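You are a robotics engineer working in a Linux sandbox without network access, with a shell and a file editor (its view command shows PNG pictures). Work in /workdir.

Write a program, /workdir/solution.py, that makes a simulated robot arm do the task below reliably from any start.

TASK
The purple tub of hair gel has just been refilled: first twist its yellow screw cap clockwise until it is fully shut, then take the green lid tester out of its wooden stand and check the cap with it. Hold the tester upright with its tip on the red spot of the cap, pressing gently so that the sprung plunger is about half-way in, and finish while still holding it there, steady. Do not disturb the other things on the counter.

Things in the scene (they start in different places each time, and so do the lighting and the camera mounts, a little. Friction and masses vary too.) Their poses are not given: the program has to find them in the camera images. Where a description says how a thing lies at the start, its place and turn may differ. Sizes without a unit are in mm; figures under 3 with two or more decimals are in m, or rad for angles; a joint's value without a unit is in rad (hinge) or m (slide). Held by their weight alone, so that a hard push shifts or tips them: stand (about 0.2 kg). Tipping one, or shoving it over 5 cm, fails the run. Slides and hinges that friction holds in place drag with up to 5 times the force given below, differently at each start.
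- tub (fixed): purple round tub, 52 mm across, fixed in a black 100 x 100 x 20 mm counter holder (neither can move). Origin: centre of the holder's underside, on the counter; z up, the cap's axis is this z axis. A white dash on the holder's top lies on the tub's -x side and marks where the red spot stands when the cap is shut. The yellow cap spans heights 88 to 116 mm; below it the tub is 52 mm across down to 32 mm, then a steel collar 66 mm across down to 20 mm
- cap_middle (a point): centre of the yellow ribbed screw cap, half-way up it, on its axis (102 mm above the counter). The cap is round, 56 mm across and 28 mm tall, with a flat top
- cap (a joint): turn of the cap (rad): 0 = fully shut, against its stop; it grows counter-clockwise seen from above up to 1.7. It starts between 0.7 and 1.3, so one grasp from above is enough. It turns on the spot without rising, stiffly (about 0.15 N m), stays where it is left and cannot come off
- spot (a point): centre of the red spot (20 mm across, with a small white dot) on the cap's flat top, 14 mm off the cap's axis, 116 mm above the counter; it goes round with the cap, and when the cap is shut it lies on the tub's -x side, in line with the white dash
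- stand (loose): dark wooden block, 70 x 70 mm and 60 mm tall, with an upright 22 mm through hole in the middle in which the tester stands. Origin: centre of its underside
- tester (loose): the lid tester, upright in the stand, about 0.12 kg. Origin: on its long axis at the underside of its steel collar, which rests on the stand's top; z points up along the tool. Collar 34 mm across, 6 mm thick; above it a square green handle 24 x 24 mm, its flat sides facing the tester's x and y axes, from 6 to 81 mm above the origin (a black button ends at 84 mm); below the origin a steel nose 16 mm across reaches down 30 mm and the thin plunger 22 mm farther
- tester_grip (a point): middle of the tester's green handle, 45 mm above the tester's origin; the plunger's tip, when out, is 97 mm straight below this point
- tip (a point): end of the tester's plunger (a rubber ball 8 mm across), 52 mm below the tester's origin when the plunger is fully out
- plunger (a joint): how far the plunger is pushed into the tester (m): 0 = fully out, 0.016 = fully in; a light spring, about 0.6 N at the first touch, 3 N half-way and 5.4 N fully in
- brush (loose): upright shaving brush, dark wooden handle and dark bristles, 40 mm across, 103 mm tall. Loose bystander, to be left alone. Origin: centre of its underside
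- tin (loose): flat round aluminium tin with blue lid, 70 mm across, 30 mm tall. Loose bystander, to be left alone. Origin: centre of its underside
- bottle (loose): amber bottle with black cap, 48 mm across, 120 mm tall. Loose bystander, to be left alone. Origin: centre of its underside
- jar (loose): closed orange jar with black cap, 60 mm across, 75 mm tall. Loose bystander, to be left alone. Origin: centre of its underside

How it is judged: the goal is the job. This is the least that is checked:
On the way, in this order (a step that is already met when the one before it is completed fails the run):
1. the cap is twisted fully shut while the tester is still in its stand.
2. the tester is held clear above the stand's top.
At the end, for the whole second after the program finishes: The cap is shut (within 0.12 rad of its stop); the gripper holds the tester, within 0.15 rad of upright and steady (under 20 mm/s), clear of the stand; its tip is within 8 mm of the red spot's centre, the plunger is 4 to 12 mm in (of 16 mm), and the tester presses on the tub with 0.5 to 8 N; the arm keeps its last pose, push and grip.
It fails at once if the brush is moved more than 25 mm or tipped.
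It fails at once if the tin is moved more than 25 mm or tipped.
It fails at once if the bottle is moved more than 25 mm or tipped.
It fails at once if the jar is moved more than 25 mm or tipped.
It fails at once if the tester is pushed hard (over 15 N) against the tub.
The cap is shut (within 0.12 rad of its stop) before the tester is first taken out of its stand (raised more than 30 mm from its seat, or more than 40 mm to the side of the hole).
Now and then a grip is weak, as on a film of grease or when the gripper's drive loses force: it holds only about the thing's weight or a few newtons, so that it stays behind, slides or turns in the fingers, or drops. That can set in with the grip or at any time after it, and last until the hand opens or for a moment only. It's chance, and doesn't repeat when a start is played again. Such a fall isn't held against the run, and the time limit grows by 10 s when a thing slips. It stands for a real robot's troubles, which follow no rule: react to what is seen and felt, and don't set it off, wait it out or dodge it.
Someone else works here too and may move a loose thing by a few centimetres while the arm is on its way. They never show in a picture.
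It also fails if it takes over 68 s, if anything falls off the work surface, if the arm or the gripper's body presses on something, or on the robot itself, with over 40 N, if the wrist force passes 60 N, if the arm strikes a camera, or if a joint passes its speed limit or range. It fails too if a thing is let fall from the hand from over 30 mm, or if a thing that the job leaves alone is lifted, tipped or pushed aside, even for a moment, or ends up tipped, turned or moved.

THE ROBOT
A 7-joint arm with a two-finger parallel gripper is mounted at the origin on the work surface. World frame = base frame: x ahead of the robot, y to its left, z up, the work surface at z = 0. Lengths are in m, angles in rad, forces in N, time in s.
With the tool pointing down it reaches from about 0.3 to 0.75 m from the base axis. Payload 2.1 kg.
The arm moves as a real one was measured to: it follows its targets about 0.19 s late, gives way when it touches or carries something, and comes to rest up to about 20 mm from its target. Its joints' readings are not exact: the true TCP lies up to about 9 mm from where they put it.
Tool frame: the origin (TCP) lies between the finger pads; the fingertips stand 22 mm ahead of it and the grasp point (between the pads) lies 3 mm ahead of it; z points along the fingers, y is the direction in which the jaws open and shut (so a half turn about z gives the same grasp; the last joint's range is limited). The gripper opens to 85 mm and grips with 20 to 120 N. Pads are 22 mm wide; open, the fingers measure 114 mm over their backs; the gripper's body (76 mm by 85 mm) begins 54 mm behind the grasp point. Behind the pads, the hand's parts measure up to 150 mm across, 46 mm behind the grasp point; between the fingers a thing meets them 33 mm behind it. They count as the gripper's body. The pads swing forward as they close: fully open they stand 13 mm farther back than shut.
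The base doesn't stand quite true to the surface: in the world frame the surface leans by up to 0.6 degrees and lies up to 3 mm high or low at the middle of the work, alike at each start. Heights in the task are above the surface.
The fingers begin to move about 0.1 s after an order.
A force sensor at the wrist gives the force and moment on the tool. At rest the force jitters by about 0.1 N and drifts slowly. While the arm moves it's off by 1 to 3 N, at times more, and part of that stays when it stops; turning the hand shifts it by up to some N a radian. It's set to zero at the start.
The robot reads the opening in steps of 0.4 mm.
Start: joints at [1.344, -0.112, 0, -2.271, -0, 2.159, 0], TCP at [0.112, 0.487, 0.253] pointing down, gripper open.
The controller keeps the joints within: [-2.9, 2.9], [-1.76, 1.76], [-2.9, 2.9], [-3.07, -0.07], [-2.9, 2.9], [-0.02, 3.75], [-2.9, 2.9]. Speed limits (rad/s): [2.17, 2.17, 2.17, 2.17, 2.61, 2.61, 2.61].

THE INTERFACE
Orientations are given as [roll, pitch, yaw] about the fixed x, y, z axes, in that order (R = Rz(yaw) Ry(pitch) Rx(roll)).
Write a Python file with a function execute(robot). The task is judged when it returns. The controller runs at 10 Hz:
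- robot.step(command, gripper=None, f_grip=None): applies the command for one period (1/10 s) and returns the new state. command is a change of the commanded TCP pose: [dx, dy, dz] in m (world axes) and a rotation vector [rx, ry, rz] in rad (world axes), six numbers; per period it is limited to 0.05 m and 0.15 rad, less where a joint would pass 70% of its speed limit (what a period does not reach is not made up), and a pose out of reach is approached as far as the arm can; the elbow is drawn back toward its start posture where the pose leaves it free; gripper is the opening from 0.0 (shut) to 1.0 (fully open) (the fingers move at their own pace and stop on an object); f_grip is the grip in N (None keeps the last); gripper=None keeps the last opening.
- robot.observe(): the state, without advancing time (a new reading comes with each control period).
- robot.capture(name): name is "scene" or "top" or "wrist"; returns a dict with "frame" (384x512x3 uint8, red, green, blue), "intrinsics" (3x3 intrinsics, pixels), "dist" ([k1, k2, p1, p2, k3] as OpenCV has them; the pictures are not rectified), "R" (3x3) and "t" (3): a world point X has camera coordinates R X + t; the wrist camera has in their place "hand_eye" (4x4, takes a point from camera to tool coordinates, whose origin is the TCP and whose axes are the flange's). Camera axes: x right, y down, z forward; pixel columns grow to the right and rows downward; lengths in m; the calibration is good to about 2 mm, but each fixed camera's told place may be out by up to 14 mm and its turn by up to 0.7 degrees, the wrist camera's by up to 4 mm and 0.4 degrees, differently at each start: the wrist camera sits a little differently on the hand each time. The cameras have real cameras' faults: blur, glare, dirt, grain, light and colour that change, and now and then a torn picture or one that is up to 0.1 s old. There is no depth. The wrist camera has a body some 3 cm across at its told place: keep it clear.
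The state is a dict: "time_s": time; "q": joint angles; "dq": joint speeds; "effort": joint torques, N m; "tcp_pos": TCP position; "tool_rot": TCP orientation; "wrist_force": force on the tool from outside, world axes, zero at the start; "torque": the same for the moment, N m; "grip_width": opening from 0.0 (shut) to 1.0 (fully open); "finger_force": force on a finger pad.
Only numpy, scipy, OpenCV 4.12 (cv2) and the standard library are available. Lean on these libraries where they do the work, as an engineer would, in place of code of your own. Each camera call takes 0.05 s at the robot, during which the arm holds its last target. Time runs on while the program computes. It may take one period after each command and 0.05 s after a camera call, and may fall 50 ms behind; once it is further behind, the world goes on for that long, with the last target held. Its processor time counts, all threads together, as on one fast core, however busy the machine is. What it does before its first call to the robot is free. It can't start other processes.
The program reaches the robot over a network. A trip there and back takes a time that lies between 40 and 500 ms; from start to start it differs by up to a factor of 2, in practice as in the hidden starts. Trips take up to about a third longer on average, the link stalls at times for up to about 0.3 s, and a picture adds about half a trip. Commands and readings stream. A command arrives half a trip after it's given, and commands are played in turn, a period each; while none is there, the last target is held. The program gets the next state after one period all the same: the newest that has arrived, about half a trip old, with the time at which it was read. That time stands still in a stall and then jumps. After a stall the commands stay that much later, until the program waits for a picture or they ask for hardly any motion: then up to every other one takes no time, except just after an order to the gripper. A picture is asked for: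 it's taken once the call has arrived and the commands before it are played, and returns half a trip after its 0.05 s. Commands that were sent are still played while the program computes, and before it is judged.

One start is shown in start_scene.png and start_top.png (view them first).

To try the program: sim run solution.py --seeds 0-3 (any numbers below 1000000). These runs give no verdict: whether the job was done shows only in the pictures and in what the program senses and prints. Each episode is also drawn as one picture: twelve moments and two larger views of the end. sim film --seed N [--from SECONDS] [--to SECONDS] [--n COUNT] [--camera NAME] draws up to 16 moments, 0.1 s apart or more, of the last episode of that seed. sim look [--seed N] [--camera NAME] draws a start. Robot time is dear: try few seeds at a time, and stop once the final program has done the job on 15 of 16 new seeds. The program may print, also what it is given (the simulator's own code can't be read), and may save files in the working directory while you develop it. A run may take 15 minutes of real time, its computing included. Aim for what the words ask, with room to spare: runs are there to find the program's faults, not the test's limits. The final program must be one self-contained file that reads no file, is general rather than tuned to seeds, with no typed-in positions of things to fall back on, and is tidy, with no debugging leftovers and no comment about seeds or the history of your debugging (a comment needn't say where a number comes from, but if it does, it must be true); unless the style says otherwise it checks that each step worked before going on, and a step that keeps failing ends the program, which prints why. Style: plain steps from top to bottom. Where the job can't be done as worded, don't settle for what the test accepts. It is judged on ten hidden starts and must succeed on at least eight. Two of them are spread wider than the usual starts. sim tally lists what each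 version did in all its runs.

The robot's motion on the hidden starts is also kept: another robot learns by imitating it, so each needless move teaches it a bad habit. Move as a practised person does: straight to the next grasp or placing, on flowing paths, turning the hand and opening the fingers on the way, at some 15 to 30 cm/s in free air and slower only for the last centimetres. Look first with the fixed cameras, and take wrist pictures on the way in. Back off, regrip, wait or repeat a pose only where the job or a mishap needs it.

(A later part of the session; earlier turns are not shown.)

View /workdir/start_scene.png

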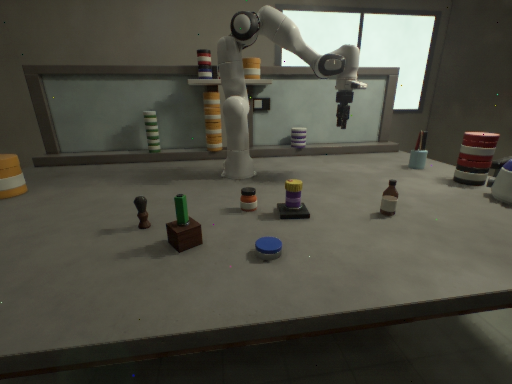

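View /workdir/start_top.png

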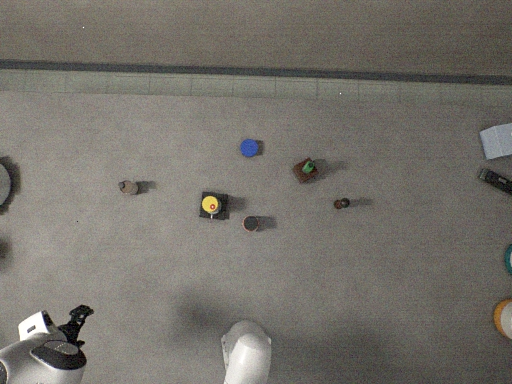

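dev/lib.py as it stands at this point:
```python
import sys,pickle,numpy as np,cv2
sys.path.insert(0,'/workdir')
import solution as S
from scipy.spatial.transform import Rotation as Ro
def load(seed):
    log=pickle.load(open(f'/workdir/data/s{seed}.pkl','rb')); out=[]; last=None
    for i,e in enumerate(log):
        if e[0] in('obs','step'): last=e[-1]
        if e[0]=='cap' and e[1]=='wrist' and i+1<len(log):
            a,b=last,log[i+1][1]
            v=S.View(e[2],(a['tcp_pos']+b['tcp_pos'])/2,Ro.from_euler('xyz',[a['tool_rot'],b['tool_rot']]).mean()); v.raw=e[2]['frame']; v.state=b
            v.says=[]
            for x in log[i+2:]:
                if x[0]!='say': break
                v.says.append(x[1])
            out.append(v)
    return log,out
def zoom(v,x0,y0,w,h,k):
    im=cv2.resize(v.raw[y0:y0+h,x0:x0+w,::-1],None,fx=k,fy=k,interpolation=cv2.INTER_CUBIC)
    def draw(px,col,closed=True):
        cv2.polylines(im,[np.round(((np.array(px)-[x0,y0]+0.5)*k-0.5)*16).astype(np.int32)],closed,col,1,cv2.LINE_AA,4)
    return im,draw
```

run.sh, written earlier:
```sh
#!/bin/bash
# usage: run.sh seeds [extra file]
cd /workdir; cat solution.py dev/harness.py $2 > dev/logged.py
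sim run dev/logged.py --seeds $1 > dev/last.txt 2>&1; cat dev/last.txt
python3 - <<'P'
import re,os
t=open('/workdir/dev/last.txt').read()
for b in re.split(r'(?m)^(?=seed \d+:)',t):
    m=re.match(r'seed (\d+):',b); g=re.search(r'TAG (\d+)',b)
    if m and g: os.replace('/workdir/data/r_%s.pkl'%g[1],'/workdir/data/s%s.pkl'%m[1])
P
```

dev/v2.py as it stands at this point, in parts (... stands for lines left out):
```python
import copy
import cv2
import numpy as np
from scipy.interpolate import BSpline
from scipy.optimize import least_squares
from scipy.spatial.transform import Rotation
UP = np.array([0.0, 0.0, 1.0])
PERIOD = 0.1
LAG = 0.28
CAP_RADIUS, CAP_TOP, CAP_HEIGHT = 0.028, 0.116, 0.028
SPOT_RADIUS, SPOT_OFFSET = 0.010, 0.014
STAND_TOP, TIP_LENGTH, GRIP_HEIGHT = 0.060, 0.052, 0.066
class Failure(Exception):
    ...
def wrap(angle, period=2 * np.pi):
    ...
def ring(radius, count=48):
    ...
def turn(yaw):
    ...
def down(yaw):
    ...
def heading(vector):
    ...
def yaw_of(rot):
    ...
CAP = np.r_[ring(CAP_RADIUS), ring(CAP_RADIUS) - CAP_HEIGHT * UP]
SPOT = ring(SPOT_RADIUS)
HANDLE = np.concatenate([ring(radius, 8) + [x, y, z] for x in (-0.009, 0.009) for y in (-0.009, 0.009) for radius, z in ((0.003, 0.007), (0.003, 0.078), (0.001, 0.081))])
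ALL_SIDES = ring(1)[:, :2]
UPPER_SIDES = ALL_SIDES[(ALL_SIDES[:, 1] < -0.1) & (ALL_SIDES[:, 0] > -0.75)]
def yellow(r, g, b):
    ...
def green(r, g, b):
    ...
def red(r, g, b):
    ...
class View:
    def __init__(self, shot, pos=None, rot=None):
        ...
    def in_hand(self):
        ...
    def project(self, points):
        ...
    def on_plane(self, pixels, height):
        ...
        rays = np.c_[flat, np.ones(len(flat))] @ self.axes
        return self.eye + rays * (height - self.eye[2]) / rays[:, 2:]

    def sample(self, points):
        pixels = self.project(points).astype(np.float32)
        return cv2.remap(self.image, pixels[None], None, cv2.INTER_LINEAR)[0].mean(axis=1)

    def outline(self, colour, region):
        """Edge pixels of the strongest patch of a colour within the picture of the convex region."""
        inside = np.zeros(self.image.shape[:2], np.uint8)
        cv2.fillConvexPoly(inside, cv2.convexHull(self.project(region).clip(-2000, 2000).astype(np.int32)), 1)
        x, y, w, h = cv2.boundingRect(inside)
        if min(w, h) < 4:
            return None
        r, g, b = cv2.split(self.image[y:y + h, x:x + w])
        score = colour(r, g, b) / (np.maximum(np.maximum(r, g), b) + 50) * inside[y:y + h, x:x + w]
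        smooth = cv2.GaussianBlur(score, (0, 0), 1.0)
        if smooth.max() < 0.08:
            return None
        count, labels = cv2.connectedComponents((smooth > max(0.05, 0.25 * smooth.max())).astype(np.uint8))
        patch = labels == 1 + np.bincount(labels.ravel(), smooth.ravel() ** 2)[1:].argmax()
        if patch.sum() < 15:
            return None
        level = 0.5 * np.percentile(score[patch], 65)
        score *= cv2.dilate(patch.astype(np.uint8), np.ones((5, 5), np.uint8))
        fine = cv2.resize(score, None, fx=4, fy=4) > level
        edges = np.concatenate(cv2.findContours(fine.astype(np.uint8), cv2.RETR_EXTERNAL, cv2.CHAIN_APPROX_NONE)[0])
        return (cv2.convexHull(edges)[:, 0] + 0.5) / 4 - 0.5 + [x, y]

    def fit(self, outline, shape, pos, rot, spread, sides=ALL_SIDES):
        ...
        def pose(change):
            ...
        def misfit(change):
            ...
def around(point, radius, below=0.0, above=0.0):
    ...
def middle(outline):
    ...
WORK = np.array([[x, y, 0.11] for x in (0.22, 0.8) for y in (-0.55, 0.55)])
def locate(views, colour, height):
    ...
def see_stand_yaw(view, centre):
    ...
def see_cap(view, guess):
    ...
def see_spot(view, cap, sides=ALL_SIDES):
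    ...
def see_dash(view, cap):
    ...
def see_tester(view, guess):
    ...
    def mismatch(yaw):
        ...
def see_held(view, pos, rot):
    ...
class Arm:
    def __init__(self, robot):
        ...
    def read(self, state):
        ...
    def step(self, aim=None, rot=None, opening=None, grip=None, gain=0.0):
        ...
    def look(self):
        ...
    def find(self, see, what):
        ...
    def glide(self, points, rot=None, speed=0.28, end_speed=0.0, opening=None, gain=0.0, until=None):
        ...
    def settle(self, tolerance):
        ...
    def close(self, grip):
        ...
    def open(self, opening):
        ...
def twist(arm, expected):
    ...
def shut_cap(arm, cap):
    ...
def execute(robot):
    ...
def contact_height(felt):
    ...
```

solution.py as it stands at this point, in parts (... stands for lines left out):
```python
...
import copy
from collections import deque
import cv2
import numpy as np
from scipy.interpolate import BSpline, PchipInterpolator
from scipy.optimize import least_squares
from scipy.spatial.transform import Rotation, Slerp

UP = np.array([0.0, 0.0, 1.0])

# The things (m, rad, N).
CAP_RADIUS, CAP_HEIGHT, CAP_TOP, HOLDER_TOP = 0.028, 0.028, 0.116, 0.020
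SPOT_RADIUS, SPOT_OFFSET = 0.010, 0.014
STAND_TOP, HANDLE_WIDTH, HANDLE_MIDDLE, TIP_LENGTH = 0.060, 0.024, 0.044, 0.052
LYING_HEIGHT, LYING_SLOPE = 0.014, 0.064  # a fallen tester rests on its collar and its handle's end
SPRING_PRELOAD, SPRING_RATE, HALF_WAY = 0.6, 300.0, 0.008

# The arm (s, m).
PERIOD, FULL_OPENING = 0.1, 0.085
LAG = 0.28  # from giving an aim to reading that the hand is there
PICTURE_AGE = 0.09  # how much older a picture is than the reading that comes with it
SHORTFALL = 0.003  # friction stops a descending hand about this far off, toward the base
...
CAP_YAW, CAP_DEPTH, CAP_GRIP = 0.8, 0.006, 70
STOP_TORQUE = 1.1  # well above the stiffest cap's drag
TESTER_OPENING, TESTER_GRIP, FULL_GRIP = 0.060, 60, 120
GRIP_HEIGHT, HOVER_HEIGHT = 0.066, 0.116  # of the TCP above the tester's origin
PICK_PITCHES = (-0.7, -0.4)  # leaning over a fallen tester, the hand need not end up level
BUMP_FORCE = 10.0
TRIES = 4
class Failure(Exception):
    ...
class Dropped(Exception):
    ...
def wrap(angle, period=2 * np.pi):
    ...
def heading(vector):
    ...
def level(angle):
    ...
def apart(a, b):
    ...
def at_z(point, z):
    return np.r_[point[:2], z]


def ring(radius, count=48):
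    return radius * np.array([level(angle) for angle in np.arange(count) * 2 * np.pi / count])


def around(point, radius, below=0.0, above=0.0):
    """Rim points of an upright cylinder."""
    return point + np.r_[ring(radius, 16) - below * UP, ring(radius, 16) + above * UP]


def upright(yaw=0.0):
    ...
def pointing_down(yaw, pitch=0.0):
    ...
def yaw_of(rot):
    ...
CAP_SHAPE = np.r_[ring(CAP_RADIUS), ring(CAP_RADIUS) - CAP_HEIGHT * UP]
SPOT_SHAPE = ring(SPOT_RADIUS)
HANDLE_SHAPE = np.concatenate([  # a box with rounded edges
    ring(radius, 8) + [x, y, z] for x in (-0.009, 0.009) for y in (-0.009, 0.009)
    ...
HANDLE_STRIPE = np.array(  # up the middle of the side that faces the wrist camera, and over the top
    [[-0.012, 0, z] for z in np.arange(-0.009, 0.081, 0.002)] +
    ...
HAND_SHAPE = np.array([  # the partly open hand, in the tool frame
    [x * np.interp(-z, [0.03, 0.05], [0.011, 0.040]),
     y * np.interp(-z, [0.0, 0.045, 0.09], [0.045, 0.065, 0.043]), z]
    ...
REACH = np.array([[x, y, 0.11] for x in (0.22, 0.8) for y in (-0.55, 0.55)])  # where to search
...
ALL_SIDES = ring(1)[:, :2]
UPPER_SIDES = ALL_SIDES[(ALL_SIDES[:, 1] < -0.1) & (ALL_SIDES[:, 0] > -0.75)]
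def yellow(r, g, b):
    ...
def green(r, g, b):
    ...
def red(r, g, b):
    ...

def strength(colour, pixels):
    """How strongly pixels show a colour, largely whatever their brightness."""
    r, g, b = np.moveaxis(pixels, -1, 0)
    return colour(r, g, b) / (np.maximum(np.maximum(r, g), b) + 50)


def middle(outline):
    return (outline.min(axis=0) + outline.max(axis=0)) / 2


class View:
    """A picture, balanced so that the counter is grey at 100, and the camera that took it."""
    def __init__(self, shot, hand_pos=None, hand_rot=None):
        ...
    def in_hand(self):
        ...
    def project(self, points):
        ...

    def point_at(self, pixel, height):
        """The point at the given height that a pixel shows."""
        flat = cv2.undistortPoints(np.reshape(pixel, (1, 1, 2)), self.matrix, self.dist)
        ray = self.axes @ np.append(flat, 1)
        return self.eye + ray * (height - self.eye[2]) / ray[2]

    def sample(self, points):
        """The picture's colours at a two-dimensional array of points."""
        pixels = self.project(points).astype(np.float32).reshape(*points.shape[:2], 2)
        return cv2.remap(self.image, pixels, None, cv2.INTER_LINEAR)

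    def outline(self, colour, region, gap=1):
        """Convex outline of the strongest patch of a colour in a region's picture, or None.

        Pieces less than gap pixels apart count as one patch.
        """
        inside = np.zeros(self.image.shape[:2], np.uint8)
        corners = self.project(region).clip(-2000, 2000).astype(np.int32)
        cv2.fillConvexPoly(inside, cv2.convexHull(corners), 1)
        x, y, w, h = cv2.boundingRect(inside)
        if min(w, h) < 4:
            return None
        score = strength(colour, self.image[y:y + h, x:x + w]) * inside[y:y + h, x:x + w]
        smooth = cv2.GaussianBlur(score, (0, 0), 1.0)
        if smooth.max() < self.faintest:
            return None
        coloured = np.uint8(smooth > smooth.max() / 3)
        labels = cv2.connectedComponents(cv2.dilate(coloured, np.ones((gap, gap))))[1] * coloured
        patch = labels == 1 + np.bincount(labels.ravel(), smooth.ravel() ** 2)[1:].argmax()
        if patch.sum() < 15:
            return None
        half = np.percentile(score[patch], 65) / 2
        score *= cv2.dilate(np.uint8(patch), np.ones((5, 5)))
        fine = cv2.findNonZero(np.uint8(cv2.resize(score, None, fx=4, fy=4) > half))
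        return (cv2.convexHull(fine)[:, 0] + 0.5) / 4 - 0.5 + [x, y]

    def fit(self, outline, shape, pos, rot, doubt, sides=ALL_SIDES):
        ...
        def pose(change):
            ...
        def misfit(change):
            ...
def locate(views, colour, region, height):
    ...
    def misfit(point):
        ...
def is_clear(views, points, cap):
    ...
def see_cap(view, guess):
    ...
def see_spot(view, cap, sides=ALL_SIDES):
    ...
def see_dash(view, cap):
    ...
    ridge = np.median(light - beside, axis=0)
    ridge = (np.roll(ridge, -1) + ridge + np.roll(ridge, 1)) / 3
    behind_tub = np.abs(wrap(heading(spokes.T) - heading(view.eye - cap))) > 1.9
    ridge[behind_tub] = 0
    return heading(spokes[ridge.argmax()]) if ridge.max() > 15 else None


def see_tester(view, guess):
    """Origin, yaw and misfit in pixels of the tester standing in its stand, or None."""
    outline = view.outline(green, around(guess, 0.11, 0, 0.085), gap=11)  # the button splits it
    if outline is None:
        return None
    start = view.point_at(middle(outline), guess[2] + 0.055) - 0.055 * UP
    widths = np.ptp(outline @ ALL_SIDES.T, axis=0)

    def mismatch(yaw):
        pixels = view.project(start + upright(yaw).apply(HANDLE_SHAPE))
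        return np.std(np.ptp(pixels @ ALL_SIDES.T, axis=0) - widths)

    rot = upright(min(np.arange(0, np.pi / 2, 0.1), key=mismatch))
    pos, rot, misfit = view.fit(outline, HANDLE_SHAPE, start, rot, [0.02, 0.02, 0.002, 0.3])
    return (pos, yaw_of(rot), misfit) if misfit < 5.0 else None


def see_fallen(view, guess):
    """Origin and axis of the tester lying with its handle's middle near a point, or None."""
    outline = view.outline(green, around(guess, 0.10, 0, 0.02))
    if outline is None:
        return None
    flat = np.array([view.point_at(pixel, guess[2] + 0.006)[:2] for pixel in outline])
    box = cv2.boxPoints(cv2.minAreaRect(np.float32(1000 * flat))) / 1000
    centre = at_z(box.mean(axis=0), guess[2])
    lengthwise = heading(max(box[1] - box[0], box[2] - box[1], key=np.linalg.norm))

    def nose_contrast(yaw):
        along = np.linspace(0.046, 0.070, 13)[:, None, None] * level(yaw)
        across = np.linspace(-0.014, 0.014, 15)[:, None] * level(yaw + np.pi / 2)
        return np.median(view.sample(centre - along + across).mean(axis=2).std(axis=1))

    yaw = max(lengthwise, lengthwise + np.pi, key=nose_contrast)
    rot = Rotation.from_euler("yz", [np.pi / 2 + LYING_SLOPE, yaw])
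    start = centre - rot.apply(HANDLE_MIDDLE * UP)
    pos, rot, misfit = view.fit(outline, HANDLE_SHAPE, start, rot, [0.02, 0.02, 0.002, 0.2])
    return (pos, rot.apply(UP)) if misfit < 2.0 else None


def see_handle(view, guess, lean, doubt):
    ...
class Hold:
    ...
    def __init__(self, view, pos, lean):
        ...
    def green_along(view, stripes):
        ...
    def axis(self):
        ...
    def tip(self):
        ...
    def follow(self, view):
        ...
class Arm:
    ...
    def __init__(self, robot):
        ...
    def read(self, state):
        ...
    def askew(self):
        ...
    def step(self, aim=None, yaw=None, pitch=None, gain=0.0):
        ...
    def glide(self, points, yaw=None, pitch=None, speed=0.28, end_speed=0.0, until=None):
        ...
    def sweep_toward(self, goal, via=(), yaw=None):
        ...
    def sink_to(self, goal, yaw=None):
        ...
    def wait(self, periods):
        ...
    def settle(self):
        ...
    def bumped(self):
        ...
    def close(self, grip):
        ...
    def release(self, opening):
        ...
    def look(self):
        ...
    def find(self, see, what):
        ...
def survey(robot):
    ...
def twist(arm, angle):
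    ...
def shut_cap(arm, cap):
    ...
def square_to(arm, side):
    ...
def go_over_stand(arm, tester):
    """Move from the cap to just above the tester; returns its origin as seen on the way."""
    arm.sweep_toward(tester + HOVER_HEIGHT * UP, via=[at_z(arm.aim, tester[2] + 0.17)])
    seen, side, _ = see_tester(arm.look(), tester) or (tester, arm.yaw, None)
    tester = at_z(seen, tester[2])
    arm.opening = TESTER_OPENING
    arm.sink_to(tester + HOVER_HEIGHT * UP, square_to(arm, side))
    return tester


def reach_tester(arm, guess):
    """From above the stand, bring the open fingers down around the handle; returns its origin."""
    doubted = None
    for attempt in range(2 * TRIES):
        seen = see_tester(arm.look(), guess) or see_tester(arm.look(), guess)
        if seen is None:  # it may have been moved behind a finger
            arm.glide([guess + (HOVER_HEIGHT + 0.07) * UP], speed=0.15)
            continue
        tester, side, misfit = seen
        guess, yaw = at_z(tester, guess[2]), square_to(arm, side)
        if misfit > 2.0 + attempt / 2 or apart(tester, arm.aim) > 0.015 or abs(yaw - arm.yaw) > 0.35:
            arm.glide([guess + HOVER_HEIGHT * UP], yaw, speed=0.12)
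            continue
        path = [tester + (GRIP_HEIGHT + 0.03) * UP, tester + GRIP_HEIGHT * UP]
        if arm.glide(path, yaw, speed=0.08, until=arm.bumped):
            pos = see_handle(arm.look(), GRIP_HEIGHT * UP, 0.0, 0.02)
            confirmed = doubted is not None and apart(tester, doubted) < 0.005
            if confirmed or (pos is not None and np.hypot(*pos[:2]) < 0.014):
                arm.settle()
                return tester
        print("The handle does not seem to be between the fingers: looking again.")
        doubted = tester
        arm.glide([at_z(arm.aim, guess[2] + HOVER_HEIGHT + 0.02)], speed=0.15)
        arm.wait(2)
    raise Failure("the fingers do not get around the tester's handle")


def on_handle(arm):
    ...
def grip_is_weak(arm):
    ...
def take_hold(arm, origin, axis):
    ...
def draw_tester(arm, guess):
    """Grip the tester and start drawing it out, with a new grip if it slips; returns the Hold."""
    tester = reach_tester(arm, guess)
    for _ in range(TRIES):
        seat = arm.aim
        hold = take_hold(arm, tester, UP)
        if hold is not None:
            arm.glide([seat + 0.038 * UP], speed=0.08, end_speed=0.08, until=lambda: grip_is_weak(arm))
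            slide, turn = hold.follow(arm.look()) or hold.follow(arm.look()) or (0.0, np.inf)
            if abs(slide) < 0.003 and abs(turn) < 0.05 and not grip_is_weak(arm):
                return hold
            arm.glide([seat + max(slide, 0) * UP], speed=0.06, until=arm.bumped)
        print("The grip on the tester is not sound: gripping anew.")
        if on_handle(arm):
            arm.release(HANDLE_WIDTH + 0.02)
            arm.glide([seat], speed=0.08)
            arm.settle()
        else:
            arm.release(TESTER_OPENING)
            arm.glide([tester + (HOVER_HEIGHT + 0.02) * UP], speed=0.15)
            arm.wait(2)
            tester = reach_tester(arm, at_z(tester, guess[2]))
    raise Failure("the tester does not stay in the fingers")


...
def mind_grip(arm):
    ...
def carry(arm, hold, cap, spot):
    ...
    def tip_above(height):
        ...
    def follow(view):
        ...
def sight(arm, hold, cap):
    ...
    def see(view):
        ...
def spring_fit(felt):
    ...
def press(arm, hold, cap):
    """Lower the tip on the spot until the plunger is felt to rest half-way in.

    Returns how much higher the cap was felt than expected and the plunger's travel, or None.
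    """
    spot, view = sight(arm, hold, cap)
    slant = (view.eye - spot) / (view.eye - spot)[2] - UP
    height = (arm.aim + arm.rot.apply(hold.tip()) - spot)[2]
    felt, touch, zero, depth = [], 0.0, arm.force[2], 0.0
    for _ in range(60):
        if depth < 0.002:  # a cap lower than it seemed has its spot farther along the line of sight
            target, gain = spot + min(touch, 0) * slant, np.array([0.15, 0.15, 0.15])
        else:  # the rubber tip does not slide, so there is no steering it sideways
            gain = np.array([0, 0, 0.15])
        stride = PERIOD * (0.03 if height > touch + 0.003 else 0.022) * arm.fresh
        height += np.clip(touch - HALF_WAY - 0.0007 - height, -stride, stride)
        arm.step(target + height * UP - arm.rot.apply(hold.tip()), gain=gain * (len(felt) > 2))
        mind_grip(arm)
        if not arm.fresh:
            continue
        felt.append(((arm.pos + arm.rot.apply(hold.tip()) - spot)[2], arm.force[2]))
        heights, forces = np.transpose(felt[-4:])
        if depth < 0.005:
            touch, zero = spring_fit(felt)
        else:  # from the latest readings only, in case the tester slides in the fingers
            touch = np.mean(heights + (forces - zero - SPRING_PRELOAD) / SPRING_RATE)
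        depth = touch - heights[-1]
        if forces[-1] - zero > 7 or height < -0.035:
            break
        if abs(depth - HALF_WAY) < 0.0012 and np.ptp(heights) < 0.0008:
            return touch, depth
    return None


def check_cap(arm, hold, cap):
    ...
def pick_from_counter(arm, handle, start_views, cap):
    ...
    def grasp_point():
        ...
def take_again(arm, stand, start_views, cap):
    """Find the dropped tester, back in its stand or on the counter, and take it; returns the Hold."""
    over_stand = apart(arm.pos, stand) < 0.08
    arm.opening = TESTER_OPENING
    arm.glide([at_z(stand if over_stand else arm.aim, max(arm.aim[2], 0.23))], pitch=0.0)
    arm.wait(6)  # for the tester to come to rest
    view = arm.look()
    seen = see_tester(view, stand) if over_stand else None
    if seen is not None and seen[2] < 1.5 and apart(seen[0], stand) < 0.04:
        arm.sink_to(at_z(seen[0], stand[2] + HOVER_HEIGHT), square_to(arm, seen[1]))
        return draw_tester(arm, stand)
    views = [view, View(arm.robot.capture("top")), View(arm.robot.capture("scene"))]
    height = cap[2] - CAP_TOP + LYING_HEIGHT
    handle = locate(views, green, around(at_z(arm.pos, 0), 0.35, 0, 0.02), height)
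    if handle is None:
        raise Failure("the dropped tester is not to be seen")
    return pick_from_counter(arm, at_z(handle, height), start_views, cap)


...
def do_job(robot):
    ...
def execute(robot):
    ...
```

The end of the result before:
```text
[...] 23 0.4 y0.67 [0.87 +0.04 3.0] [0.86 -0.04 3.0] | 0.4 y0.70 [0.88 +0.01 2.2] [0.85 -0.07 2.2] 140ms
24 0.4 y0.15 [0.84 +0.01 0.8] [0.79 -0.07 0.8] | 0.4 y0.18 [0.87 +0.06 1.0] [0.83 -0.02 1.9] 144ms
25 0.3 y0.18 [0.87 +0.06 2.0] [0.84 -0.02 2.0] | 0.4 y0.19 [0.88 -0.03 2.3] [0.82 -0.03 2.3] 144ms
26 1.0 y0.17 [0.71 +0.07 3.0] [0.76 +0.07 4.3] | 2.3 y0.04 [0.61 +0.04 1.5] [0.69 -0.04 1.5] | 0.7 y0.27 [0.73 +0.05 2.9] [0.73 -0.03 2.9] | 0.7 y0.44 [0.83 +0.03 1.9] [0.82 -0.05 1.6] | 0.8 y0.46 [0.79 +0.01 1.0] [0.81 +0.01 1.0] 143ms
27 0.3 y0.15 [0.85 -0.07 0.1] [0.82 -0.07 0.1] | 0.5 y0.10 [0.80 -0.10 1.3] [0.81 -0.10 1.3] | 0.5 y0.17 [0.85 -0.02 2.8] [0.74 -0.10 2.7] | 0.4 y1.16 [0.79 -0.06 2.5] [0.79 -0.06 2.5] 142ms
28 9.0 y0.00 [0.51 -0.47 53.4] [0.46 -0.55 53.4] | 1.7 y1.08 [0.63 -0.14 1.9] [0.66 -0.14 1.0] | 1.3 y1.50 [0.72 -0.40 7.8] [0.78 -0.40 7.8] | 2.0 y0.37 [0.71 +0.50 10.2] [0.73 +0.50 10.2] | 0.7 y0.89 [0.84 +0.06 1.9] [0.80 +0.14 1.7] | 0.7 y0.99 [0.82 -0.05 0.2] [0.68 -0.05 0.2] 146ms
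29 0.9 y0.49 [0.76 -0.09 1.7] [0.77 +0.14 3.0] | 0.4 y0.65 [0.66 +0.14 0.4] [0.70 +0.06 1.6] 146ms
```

```bash
cd /workdir/dev && cat > proto2.py <<'E'
from lib import *
import re,time
from solution import *
import v5
HANDLE_TOP=0.081
def grid(half,step=0.001):
    x,y=np.meshgrid(*2*[np.arange(-half,half+1)*step]); return np.stack([x,y,0*x],-1)
def see_top(view,guess,side=0.6,rb=0.0085,half=19,w=0.0115,soft=0.002,zt=0.081):
    outline=view.outline(green,around(guess,0.11,0,0.085))
    if outline is None: return None
    centre=view.point_at(middle(outline),guess[2]+zt)
    area=centre+grid(50)
    score=np.float32(strength(green,view.sample(area)))
    slant=(centre-view.eye)/(view.eye-centre)[2]+UP
    win=grid(half)
    button=np.clip((np.linalg.norm(win-0.002*slant,axis=2)-rb)/soft+0.5,0,1)
    layers=(win+np.linspace(0,0.075,6)[:,None,None,None]*slant).reshape(-1,3)
    best=[]
    for yaw in np.arange(0,np.pi/2,np.pi/40):
        u=np.maximum(np.abs(layers@level(yaw)),np.abs(layers@level(yaw+np.pi/2))).reshape(6,*button.shape)
        q=np.clip((w-u)/soft+0.5,0,1)
        r=cv2.matchTemplate(score,np.float32(np.maximum(q[0],side*q.max(axis=0))*button),cv2.TM_CCOEFF_NORMED)
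        _,m,_,(c,rw)=cv2.minMaxLoc(r)
        best.append((m,yaw,area[rw+half,c+half]))
    m,yaw,p=max(best,key=lambda b:b[0])
    return p-zt*UP,yaw,m,slant
cases=[]
for seed in range(2,30):
    log,vs=load(seed)
    for v in vs:
        if v.says and v.says[0].startswith('tester ['):
            p=np.array(re.findall(r'\[([^\]]*)\]',v.says[0])[0].split(),float)/1000
            a=v5.see_tester(v,p)
            if a and a[2]<0.9: cases.append((seed,v,a))
def ev(**k):
    R=[];t=time.process_time()
    for seed,v,a in cases:
        b=see_top(v,a[0],**k); s=b[3]/np.linalg.norm(b[3]); d=1000*(b[0]-a[0])
        R.append([b[2],wrap(b[1]-a[1],np.pi/2),d@s,d@np.cross(UP,s)])
    R=np.array(R); print(k,'mean',R.mean(0).round(3),'sd',R.std(0).round(3),'minmatch %.2f maxyaw %.2f'%(R[:,0].min(),np.abs(R[:,1]).max()),'%.0fms'%(1000*(time.process_time()-t)/len(cases)))
if __name__=='__main__':
  ev()
  for k,vals in dict(side=[0.3,0.8,1.0],rb=[0.0075,0.008,0.009],half=[16,24],w=[0.011,0.012,0.0125],soft=[0.003,0.004]).items():
    for x in vals: ev(**{k:x})
E
OMP_NUM_THREADS=1 python3 proto2.py
```

```text
{} mean [ 0.804 -0.016 -1.844 -0.228] sd [0.041 0.063 0.648 0.391] minmatch 0.66 maxyaw 0.16 10ms
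{'side': 0.3} mean [ 0.726 -0.02  -2.43  -0.089] sd [0.057 0.044 0.845 0.402] minmatch 0.52 maxyaw 0.11 10ms
{'side': 0.8} mean [ 0.827 -0.021 -1.504 -0.245] sd [0.046 0.07  0.717 0.442] minmatch 0.65 maxyaw 0.16 10ms
{'side': 1.0} mean [ 0.833 -0.034 -1.012 -0.312] sd [0.053 0.084 0.737 0.5  ] minmatch 0.63 maxyaw 0.24 10ms
{'rb': 0.0075} mean [ 0.78  -0.01  -2.06  -0.235] sd [0.051 0.062 0.797 0.418] minmatch 0.64 maxyaw 0.17 10ms
{'rb': 0.008} mean [ 0.795 -0.012 -1.908 -0.223] sd [0.046 0.063 0.661 0.408] minmatch 0.66 maxyaw 0.16 10ms
{'rb': 0.009} mean [ 0.807 -0.019 -1.777 -0.239] sd [0.039 0.067 0.741 0.393] minmatch 0.66 maxyaw 0.16 10ms
{'half': 16} mean [ 0.804 -0.012 -1.865 -0.179] sd [0.046 0.05  0.698 0.403] minmatch 0.63 maxyaw 0.11 10ms
{'half': 24} mean [ 0.791 -0.042 -1.746 -0.256] sd [0.042 0.082 0.786 0.424] minmatch 0.62 maxyaw 0.17 10ms
{'w': 0.011} mean [ 0.792  0.007 -1.706 -0.297] sd [0.041 0.066 0.748 0.438] minmatch 0.66 maxyaw 0.22 10ms
{'w': 0.012} mean [ 0.81  -0.029 -1.946 -0.213] sd [0.042 0.073 0.62  0.405] minmatch 0.67 maxyaw 0.16 10ms
{'w': 0.0125} mean [ 0.808 -0.045 -2.103 -0.143] sd [0.042 0.094 0.671 0.418] minmatch 0.67 maxyaw 0.24 10ms
{'soft': 0.003} mean [ 0.822 -0.023 -1.857 -0.218] sd [0.042 0.068 0.635 0.385] minmatch 0.67 maxyaw 0.16 10ms
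{'soft': 0.004} mean [ 0.836 -0.028 -1.901 -0.198] sd [0.043 0.069 0.618 0.393] minmatch 0.68 maxyaw 0.16 10ms
```

```bash
cd /workdir && python3 - <<'E'
s=open('solution.py').read()
a=s.index('def see_tester'); b=s.index('def see_fallen')
s=s[:a]+'''def see_tester(view, guess):
    """Origin, yaw and likeness (up to 1) of the tester standing in its stand, or None.

    The handle's top is matched to a drawing of it. The sides count less, as at a slant they mirror
    the room and may lose their green.
    """
    outline = view.outline(green, around(guess, 0.11, 0, HANDLE_TOP))
    if outline is None:
        return None
    centre = view.point_at(middle(outline), guess[2] + HANDLE_TOP)
    area, window, slant = centre + grid(50), grid(17), view.slant(centre)
    picture = np.float32(strength(green, view.sample(area)))
    off_button = np.linalg.norm(window + 0.002 * slant, axis=2) - BUTTON_RADIUS
    sight_lines = window - np.multiply.outer(np.linspace(0, 0.075, 6), slant)[:, None, None]

    def match(yaw):
        local = upright(-yaw).apply(sight_lines.reshape(-1, 3)).reshape(sight_lines.shape)
        inside = soft_step(HANDLE_WIDTH / 2 - np.maximum(abs(local[..., 0]), abs(local[..., 1])))
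        drawing = np.maximum(inside[0], 0.6 * inside.max(axis=0)) * soft_step(off_button)
        scores = cv2.matchTemplate(picture, np.float32(drawing), cv2.TM_CCOEFF_NORMED)
        _, likeness, _, (column, row) = cv2.minMaxLoc(scores)
        return at_z(area[row, column] - window[0, 0], guess[2]), yaw, likeness

    best = max(map(match, np.linspace(0, np.pi / 2, 20, endpoint=False)), key=lambda found: found[2])
    return best if best[2] > 0.45 else None


'''+s[b:]
s=s.replace('''STAND_TOP, HANDLE_WIDTH, HANDLE_MIDDLE, TIP_LENGTH = 0.060, 0.024, 0.044, 0.052
''','''STAND_TOP, TIP_LENGTH, BUTTON_RADIUS = 0.060, 0.052, 0.0085
HANDLE_WIDTH, HANDLE_MIDDLE, HANDLE_TOP = 0.024, 0.044, 0.081
''')
s=s.replace('''def around(point''','''def grid(reach):
    """A level square of points 1 mm apart, with that many on each side of the origin."""
    y, x = np.mgrid[-reach:reach + 1, -reach:reach + 1] / 1000
    return np.dstack([x, y, 0 * x])


def around(point''',1)
s=s.replace('''def middle(outline)''','''def soft_step(distance):
    """From 0 to 1 across an edge, about as blurred as in a wrist picture."""
    return np.clip(0.5 + distance / 0.003, 0, 1)


def middle(outline)''',1)
s=s.replace('''    def sample(self, points):''','''    def slant(self, point):
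        """How far the line of sight from a point moves sideways for each metre that it rises."""
        return (self.eye - point) / (self.eye - point)[2] - UP

    def sample(self, points):''',1)
s=s.replace('''    spot, view = sight(arm, hold, cap)
    slant = (view.eye - spot) / (view.eye - spot)[2] - UP
''','''    spot, view = sight(arm, hold, cap)
''').replace("min(touch, 0) * slant,","min(touch, 0) * view.slant(spot),")
s=s.replace('''    def outline(self, colour, region, gap=1):
        """Convex outline of the strongest patch of a colour in a region's picture, or None.

        Pieces less than gap pixels apart count as one patch.
        """
''','''    def outline(self, colour, region):
        """Convex outline of the strongest patch of a colour in a region's picture, or None."""
''').replace('''        coloured = np.uint8(smooth > smooth.max() / 3)
        labels = cv2.connectedComponents(cv2.dilate(coloured, np.ones((gap, gap))))[1] * coloured
''','''        labels = cv2.connectedComponents(np.uint8(smooth > smooth.max() / 3))[1]
''')
s=s.replace('''    seen, side, _ = see_tester(arm.look(), tester) or (tester, arm.yaw, None)
    tester = at_z(seen, tester[2])
''','''    tester, side, _ = see_tester(arm.look(), tester) or (tester, arm.yaw, None)
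''')
s=s.replace('''def reach_tester(arm, guess):''','''def reach_tester(arm, tester):''').replace('''        seen = see_tester(arm.look(), guess) or see_tester(arm.look(), guess)
        if seen is None:  # it may have been moved behind a finger
            arm.glide([guess + (HOVER_HEIGHT + 0.07) * UP], speed=0.15)
            continue
        tester, side, misfit = seen
        guess, yaw = at_z(tester, guess[2]), square_to(arm, side)
        if misfit > 2.0 + attempt / 2 or apart(tester, arm.aim) > 0.015 or abs(yaw - arm.yaw) > 0.35:
            arm.glide([guess + HOVER_HEIGHT * UP], yaw, speed=0.12)
''','''        seen = see_tester(arm.look(), tester) or see_tester(arm.look(), tester)
        if seen is None:  # it may have been moved behind a finger
            arm.glide([tester + (HOVER_HEIGHT + 0.07) * UP], speed=0.15)
            continue
        tester, side, likeness = seen
        yaw = square_to(arm, side)
        if likeness < 0.55 - attempt / 20 or apart(tester, arm.aim) > 0.015 or abs(yaw - arm.yaw) > 0.35:
            arm.glide([tester + HOVER_HEIGHT * UP], yaw, speed=0.12)
''').replace("arm.glide([at_z(arm.aim, guess[2] + HOVER_HEIGHT + 0.02)]","arm.glide([at_z(arm.aim, tester[2] + HOVER_HEIGHT + 0.02)]")
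s=s.replace("tester = reach_tester(arm, at_z(tester, guess[2]))","tester = reach_tester(arm, tester)")
s=s.replace('''seen[2] < 1.5 and apart(seen[0], stand) < 0.04:
        arm.sink_to(at_z(seen[0], stand[2] + HOVER_HEIGHT), square_to(arm, seen[1]))
        return draw_tester(arm, stand)''','''seen[2] > 0.6 and apart(seen[0], stand) < 0.04:
        arm.sink_to(seen[0] + HOVER_HEIGHT * UP, square_to(arm, seen[1]))
        return draw_tester(arm, seen[0])''')
open('solution.py','w').write(s)
E
cd dev; cat > an6.py <<'E'
from lib import *
import re,time,v5
rng=np.random.default_rng(0)
def degr(v,mode):
    f=v.raw.astype(np.float32)
    if mode=='grain': f=f+cv2.GaussianBlur(rng.normal(0,14,f.shape).astype(np.float32),(0,0),0.5)
    if mode=='glare':
        y,x=np.mgrid[:384,:512]; f=f+110*np.exp(-((x-250)**2+(y-200)**2)/2/110**2)[...,None]
    if mode=='dark': f=f*0.4+rng.normal(0,2.5,f.shape)
    if mode=='blur': f=cv2.GaussianBlur(f,(0,0),1.6)
    w=S.View(dict(frame=f.clip(0,255).astype(np.uint8),intrinsics=v.matrix,dist=v.dist,hand_eye=v.hand_eye),np.zeros(3),Ro.identity()); w.axes,w.eye=v.axes,v.eye; return w
R={m:[] for m in('grain','glare','dark','blur')}
for seed in range(2,30):
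    log,vs=load(seed); o=[]
    says=[e[1] for e in log if e[0]=='say']
    num=lambda s:np.array(re.findall(r'\[([^\]]*)\]',s)[0].split(),float)/1000
    capz=[num(s)[2] for s in says if s.startswith('cap [')][-1]
    first=[num(s) for s in says if s.startswith('tester [')][0]
    for v in vs:
        if v.says and v.says[0].startswith('tester '):
            p=num(v.says[0]) if '[' in v.says[0] else first.copy(); z=p[2]; p[2]=capz-.056
            t=time.process_time(); b=S.see_tester(v,p); t=time.process_time()-t
            o.append('None' if b is None else '%.2f y%.2f (%.0f %.0f) dz%.1f'%(b[2],b[1],*1000*(b[0]-first)[:2],1000*(z-p[2])))
            for m in R:
                c=S.see_tester(degr(v,m),p)
                R[m].append([np.nan]*3 if c is None or b is None else [c[2],abs(S.wrap(c[1]-b[1],np.pi/2)),1000*S.apart(c[0],b[0])])
        if v.says and v.says[0].startswith('fallen ['):
            p=num(v.says[0]); p[2]=.06; b=S.see_tester(v,p); o.append('FALLEN %s'%(b and round(b[2],2)))
    print(seed,' | '.join(o),'%.0fms'%(1000*t))
for m,r in R.items():
    r=np.array(r); print(m,'none',np.isnan(r[:,0]).sum(),'of',len(r),'likeness p5',np.nanpercentile(r[:,0],5).round(2),'p95',np.nanpercentile(r[:,1:],95,axis=0).round(2),'max',np.nanmax(r[:,1:],axis=0).round(2))
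E
python3 an6.py
```

```text
2 0.87 y0.94 (-1 1) dz-0.6 | 0.83 y0.94 (-4 -11) dz-2.1 | 0.78 y0.94 (-4 -12) dz-3.4 12ms
3 0.84 y1.10 (-1 -0) dz-1.8 | 0.87 y1.02 (-4 5) dz-5.0 13ms
4 0.86 y1.10 (-2 2) dz-2.6 | 0.87 y1.10 (-3 -1) dz-5.0 11ms
5 0.85 y0.86 (-1 1) dz-0.7 | 0.87 y0.94 (2 17) dz-3.3 | 0.87 y0.94 (1 16) dz-5.3 11ms
6 0.86 y0.63 (-3 2) dz-0.8 | 0.79 y0.71 (-5 -5) dz-1.1 11ms
7 0.85 y0.08 (-4 -0) dz-2.0 | 0.82 y0.00 (-6 4) dz-2.1 11ms
8 0.86 y1.02 (-3 2) dz-1.7 | 0.86 y0.94 (-3 1) dz-2.7 11ms
9 0.86 y1.41 (-1 3) dz-1.1 | 0.88 y1.34 (-3 5) dz0.7 12ms
10 0.80 y0.47 (-1 3) dz-1.7 | 0.80 y0.47 (1 3) dz0.5 28ms
11 0.84 y1.34 (-3 1) dz-0.9 | 0.86 y1.34 (-5 -1) dz-1.9 | 0.83 y1.41 (-5 1) dz-1.9 | 0.84 y1.41 (-1 0) dz-1.9 10ms
12 0.84 y0.63 (-2 1) dz-1.3 | 0.85 y0.47 (-5 7) dz-2.1 11ms
13 0.85 y0.39 (-3 1) dz-0.3 | 0.87 y0.39 (-0 19) dz1.8 | 0.85 y0.31 (0 19) dz1.6 15ms
14 0.86 y0.39 (-4 -0) dz-1.0 | 0.86 y0.39 (-7 7) dz-0.6 11ms
15 0.76 y1.34 (-4 2) dz-1.7 | 0.74 y1.41 (-3 2) dz0.2 11ms
16 0.85 y1.49 (-5 -0) dz-2.3 | 0.78 y1.41 (-6 1) dz-2.8 13ms
17 0.85 y1.10 (-1 1) dz1.4 | 0.87 y1.10 (-3 1) dz0.9 11ms
18 0.78 y0.63 (-1 1) dz-0.9 | 0.82 y0.55 (-3 5) dz-2.7 | FALLEN 0.48 11ms
19 0.83 y0.00 (-2 3) dz-0.6 | 0.82 y1.41 (-4 4) dz-0.4 | FALLEN None | FALLEN None 11ms
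20 0.74 y0.24 (-9 -22) dz-2.6 | 0.84 y0.24 (-2 5) dz-0.7 | FALLEN None 11ms
21 0.81 y0.31 (2 19) dz-2.7 | 0.79 y0.16 (1 9) dz0.4 | FALLEN None | FALLEN None 10ms
22 0.85 y0.39 (2 -14) dz-0.7 | 0.86 y0.31 (1 9) dz-0.5 11ms
23 0.88 y0.63 (4 20) dz-1.4 | 0.87 y0.63 (-4 -1) dz-0.6 12ms
24 0.83 y0.16 (1 -0) dz0.7 | 0.84 y0.08 (-2 6) dz-0.5 13ms
25 0.84 y0.16 (0 3) dz-0.9 | 0.84 y0.08 (-3 2) dz-0.8 11ms
26 0.75 y0.24 (-3 6) dz-1.1 | 0.66 y0.00 (-1 6) dz-0.8 | 0.76 y0.24 (-2 7) dz0.0 | 0.82 y0.39 (1 -0) dz-0.5 | 0.80 y0.39 (1 3) dz0.8 11ms
27 0.84 y0.08 (5 -13) dz1.4 | 0.81 y0.00 (-4 5) dz-1.7 | 0.75 y0.00 (-5 7) dz-1.7 | 0.83 y1.18 (-2 7) dz-0.9 9ms
28 0.52 y1.02 (-3 4) dz0.3 | 0.69 y0.94 (-2 0) dz0.3 | 0.84 y1.02 (-3 0) dz-2.5 | 0.82 y0.94 (-3 -0) dz-3.6 | 0.81 y0.94 (-2 1) dz1.3 | 0.69 y0.94 (-1 2) dz2.1 11ms
29 0.77 y0.47 (-2 -2) dz-1.8 | 0.67 y0.63 (-1 -7) dz-2.0 11ms
grain none 0 of 70 likeness p5 0.6 p95 [0.08 1.54] max [ 0.16 25.89]
glare none 3 of 70 likeness p5 0.68 p95 [0.08 1.22] max [0.08 1.83]
dark none 0 of 70 likeness p5 0.67 p95 [0.08 1.01] max [0.16 1.12]
blur none 0 of 70 likeness p5 0.67 p95 [0.08 1.  ] max [ 0.39 44.83]
```

```bash
cd /workdir && sed -i 's/centre + grid(50), grid(17)/centre + grid(60), grid(17)/' solution.py && (cd dev && python3 an6.py | tail -7) && dev/run.sh 28 | grep -v -e locate; awk 'length>104' solution.py; python3 -m pyflakes solution.py 2>&1 | head
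```

```text
27 0.84 y0.08 (5 -13) dz1.4 | 0.81 y0.00 (-4 5) dz-1.7 | 0.75 y0.00 (-5 7) dz-1.7 | 0.83 y1.18 (-2 7) dz-0.9 11ms
28 0.52 y1.02 (-3 4) dz0.3 | 0.69 y0.94 (-2 0) dz0.3 | 0.84 y1.02 (-3 0) dz-2.5 | 0.82 y0.94 (-3 -0) dz-3.6 | 0.81 y0.94 (-2 1) dz1.3 | 0.69 y0.94 (-1 2) dz2.1 12ms
29 0.77 y0.47 (-2 -2) dz-1.8 | 0.67 y0.63 (-1 -7) dz-2.0 12ms
grain none 0 of 70 likeness p5 0.6 p95 [0.08 1.54] max [ 0.24 52.61]
glare none 3 of 70 likeness p5 0.68 p95 [0.08 1.22] max [0.08 1.83]
dark none 0 of 70 likeness p5 0.67 p95 [0.08 1.01] max [0.16 1.12]
blur none 0 of 70 likeness p5 0.67 p95 [0.08 1.  ] max [ 0.39 45.8 ]
seed 28: ran (19.6 s)
  peaks (forces smoothed over 0.04 s; joint_speed as a share of its limit): {'wrist_N': 12.28, 'joint_speed': 0.38}
  printed:
    2.3 cap [522.3 318.8 111.8]
    3.1 cap [515.  321.7 112.6]
    3.1 spot [501.5 312.6 112.6]
    6.3 twist 0.6323 True
    9.1 tester [ 577.9 -176.9   56.6] 1.0210 0.5148
    10.0 tester [ 577.6 -174.1   56.6] 1.0210 0.8249
    10.9 held [ 0.9 -2.  66. ] [ 0. -0. -1.]
    11.7 held [ 0.9  2.6 64.2] [-0.017 -0.    -1.   ]
    12.4 follow 0.0000 0.0000
    15.2 follow 0.0000 0.0000
    15.2 spot [499.1 324.  112.6]
    15.7 follow 0.0000 0.0000
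    15.7 spot [499.5 322.  112.6]
    18.0 press -0.0031 0.0080
    18.2 follow 0.0000 0.0000
    18.2 spot [499.  321.1 109.5]
    18.2 Plunger 8.0 mm in, tip 1.5 mm off, tilt 0.02 rad.
    18.2 Done: the cap is shut and the tester is held on the spot.
    TAG 42692
seed 28 drawn, picture: /workdir/pics/film_65_28.png
1 run
    """True if each point looks like bare counter in some view. The cap's known place trues the views."""
        if likeness < 0.55 - attempt / 20 or apart(tester, arm.aim) > 0.015 or abs(yaw - arm.yaw) > 0.35:
            print(f"Plunger {1000 * depth:.1f} mm in, tip {1000 * miss:.1f} mm off, tilt {tilt:.2f} rad.")
```

```bash
cd /workdir && python3 - <<'E'
s=open('solution.py').read()
s=s.replace('''"""True if each point looks like bare counter in some view. The cap's known place trues the views."""''','''"""True if each point looks like bare counter in some view; the cap's place aligns the views."""''')
s=s.replace('''        if likeness < 0.55 - attempt / 20 or apart(tester, arm.aim) > 0.015 or abs(yaw - arm.yaw) > 0.35:
''','''        lined_up = apart(tester, arm.aim) < 0.015 and abs(yaw - arm.yaw) < 0.35
        if not lined_up or likeness < 0.55 - attempt / 20:
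''')
s=s.replace('''f"Plunger {1000 * depth:.1f} mm in, tip {1000 * miss:.1f} mm off, tilt {tilt:.2f} rad."''','''f"Plunger {1e3 * depth:.1f} mm in, tip {1e3 * miss:.1f} mm off, tilt {tilt:.2f} rad."''')
open('solution.py','w').write(s)
E
md5sum solution.py; cp solution.py dev/v6.py; sim run solution.py --seeds 30-33
```

```text
da280eff9e73a75ebc91aef72888a234  solution.py
seed 30: ran (19.87 s, 0.17 s of it while the program computed)
  peaks (forces smoothed over 0.04 s; joint_speed as a share of its limit): {'wrist_N': 10.75, 'joint_speed': 0.4}
  printed:
    The grip on the tester is not sound: gripping anew.
    Plunger 7.1 mm in, tip 2.6 mm off, tilt 0.02 rad.
    Done: the cap is shut and the tester is held on the spot.
seed 31: ran (19.49 s, 0.08 s of it while the program computed)
  peaks (forces smoothed over 0.04 s; joint_speed as a share of its limit): {'wrist_N': 9.09, 'joint_speed': 0.41}
  printed:
    Plunger 7.4 mm in, tip 1.9 mm off, tilt 0.02 rad.
    Done: the cap is shut and the tester is held on the spot.
seed 32: ran (19.56 s, 0.11 s of it while the program computed)
  peaks (forces smoothed over 0.04 s; joint_speed as a share of its limit): {'wrist_N': 8.75, 'joint_speed': 0.45}
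  printed:
    Plunger 7.4 mm in, tip 2.1 mm off, tilt 0.02 rad.
    Done: the cap is shut and the tester is held on the spot.
seed 33: ran (19.24 s, 0.09 s of it while the program computed)
  peaks (forces smoothed over 0.04 s; joint_speed as a share of its limit): {'wrist_N': 9.11, 'joint_speed': 0.41}
  printed:
    Plunger 7.3 mm in, tip 2.0 mm off, tilt 0.02 rad.
    Done: the cap is shut and the tester is held on the spot.
seed 30 drawn, picture: /workdir/pics/film_69_30.png
seed 31 drawn, picture: /workdir/pics/film_69_31.png
seed 32 drawn, picture: /workdir/pics/film_69_32.png
seed 33 drawn, picture: /workdir/pics/film_69_33.png
4 run
```

View /workdir/pics/film_69_30.png

View /workdir/pics/film_69_31.png

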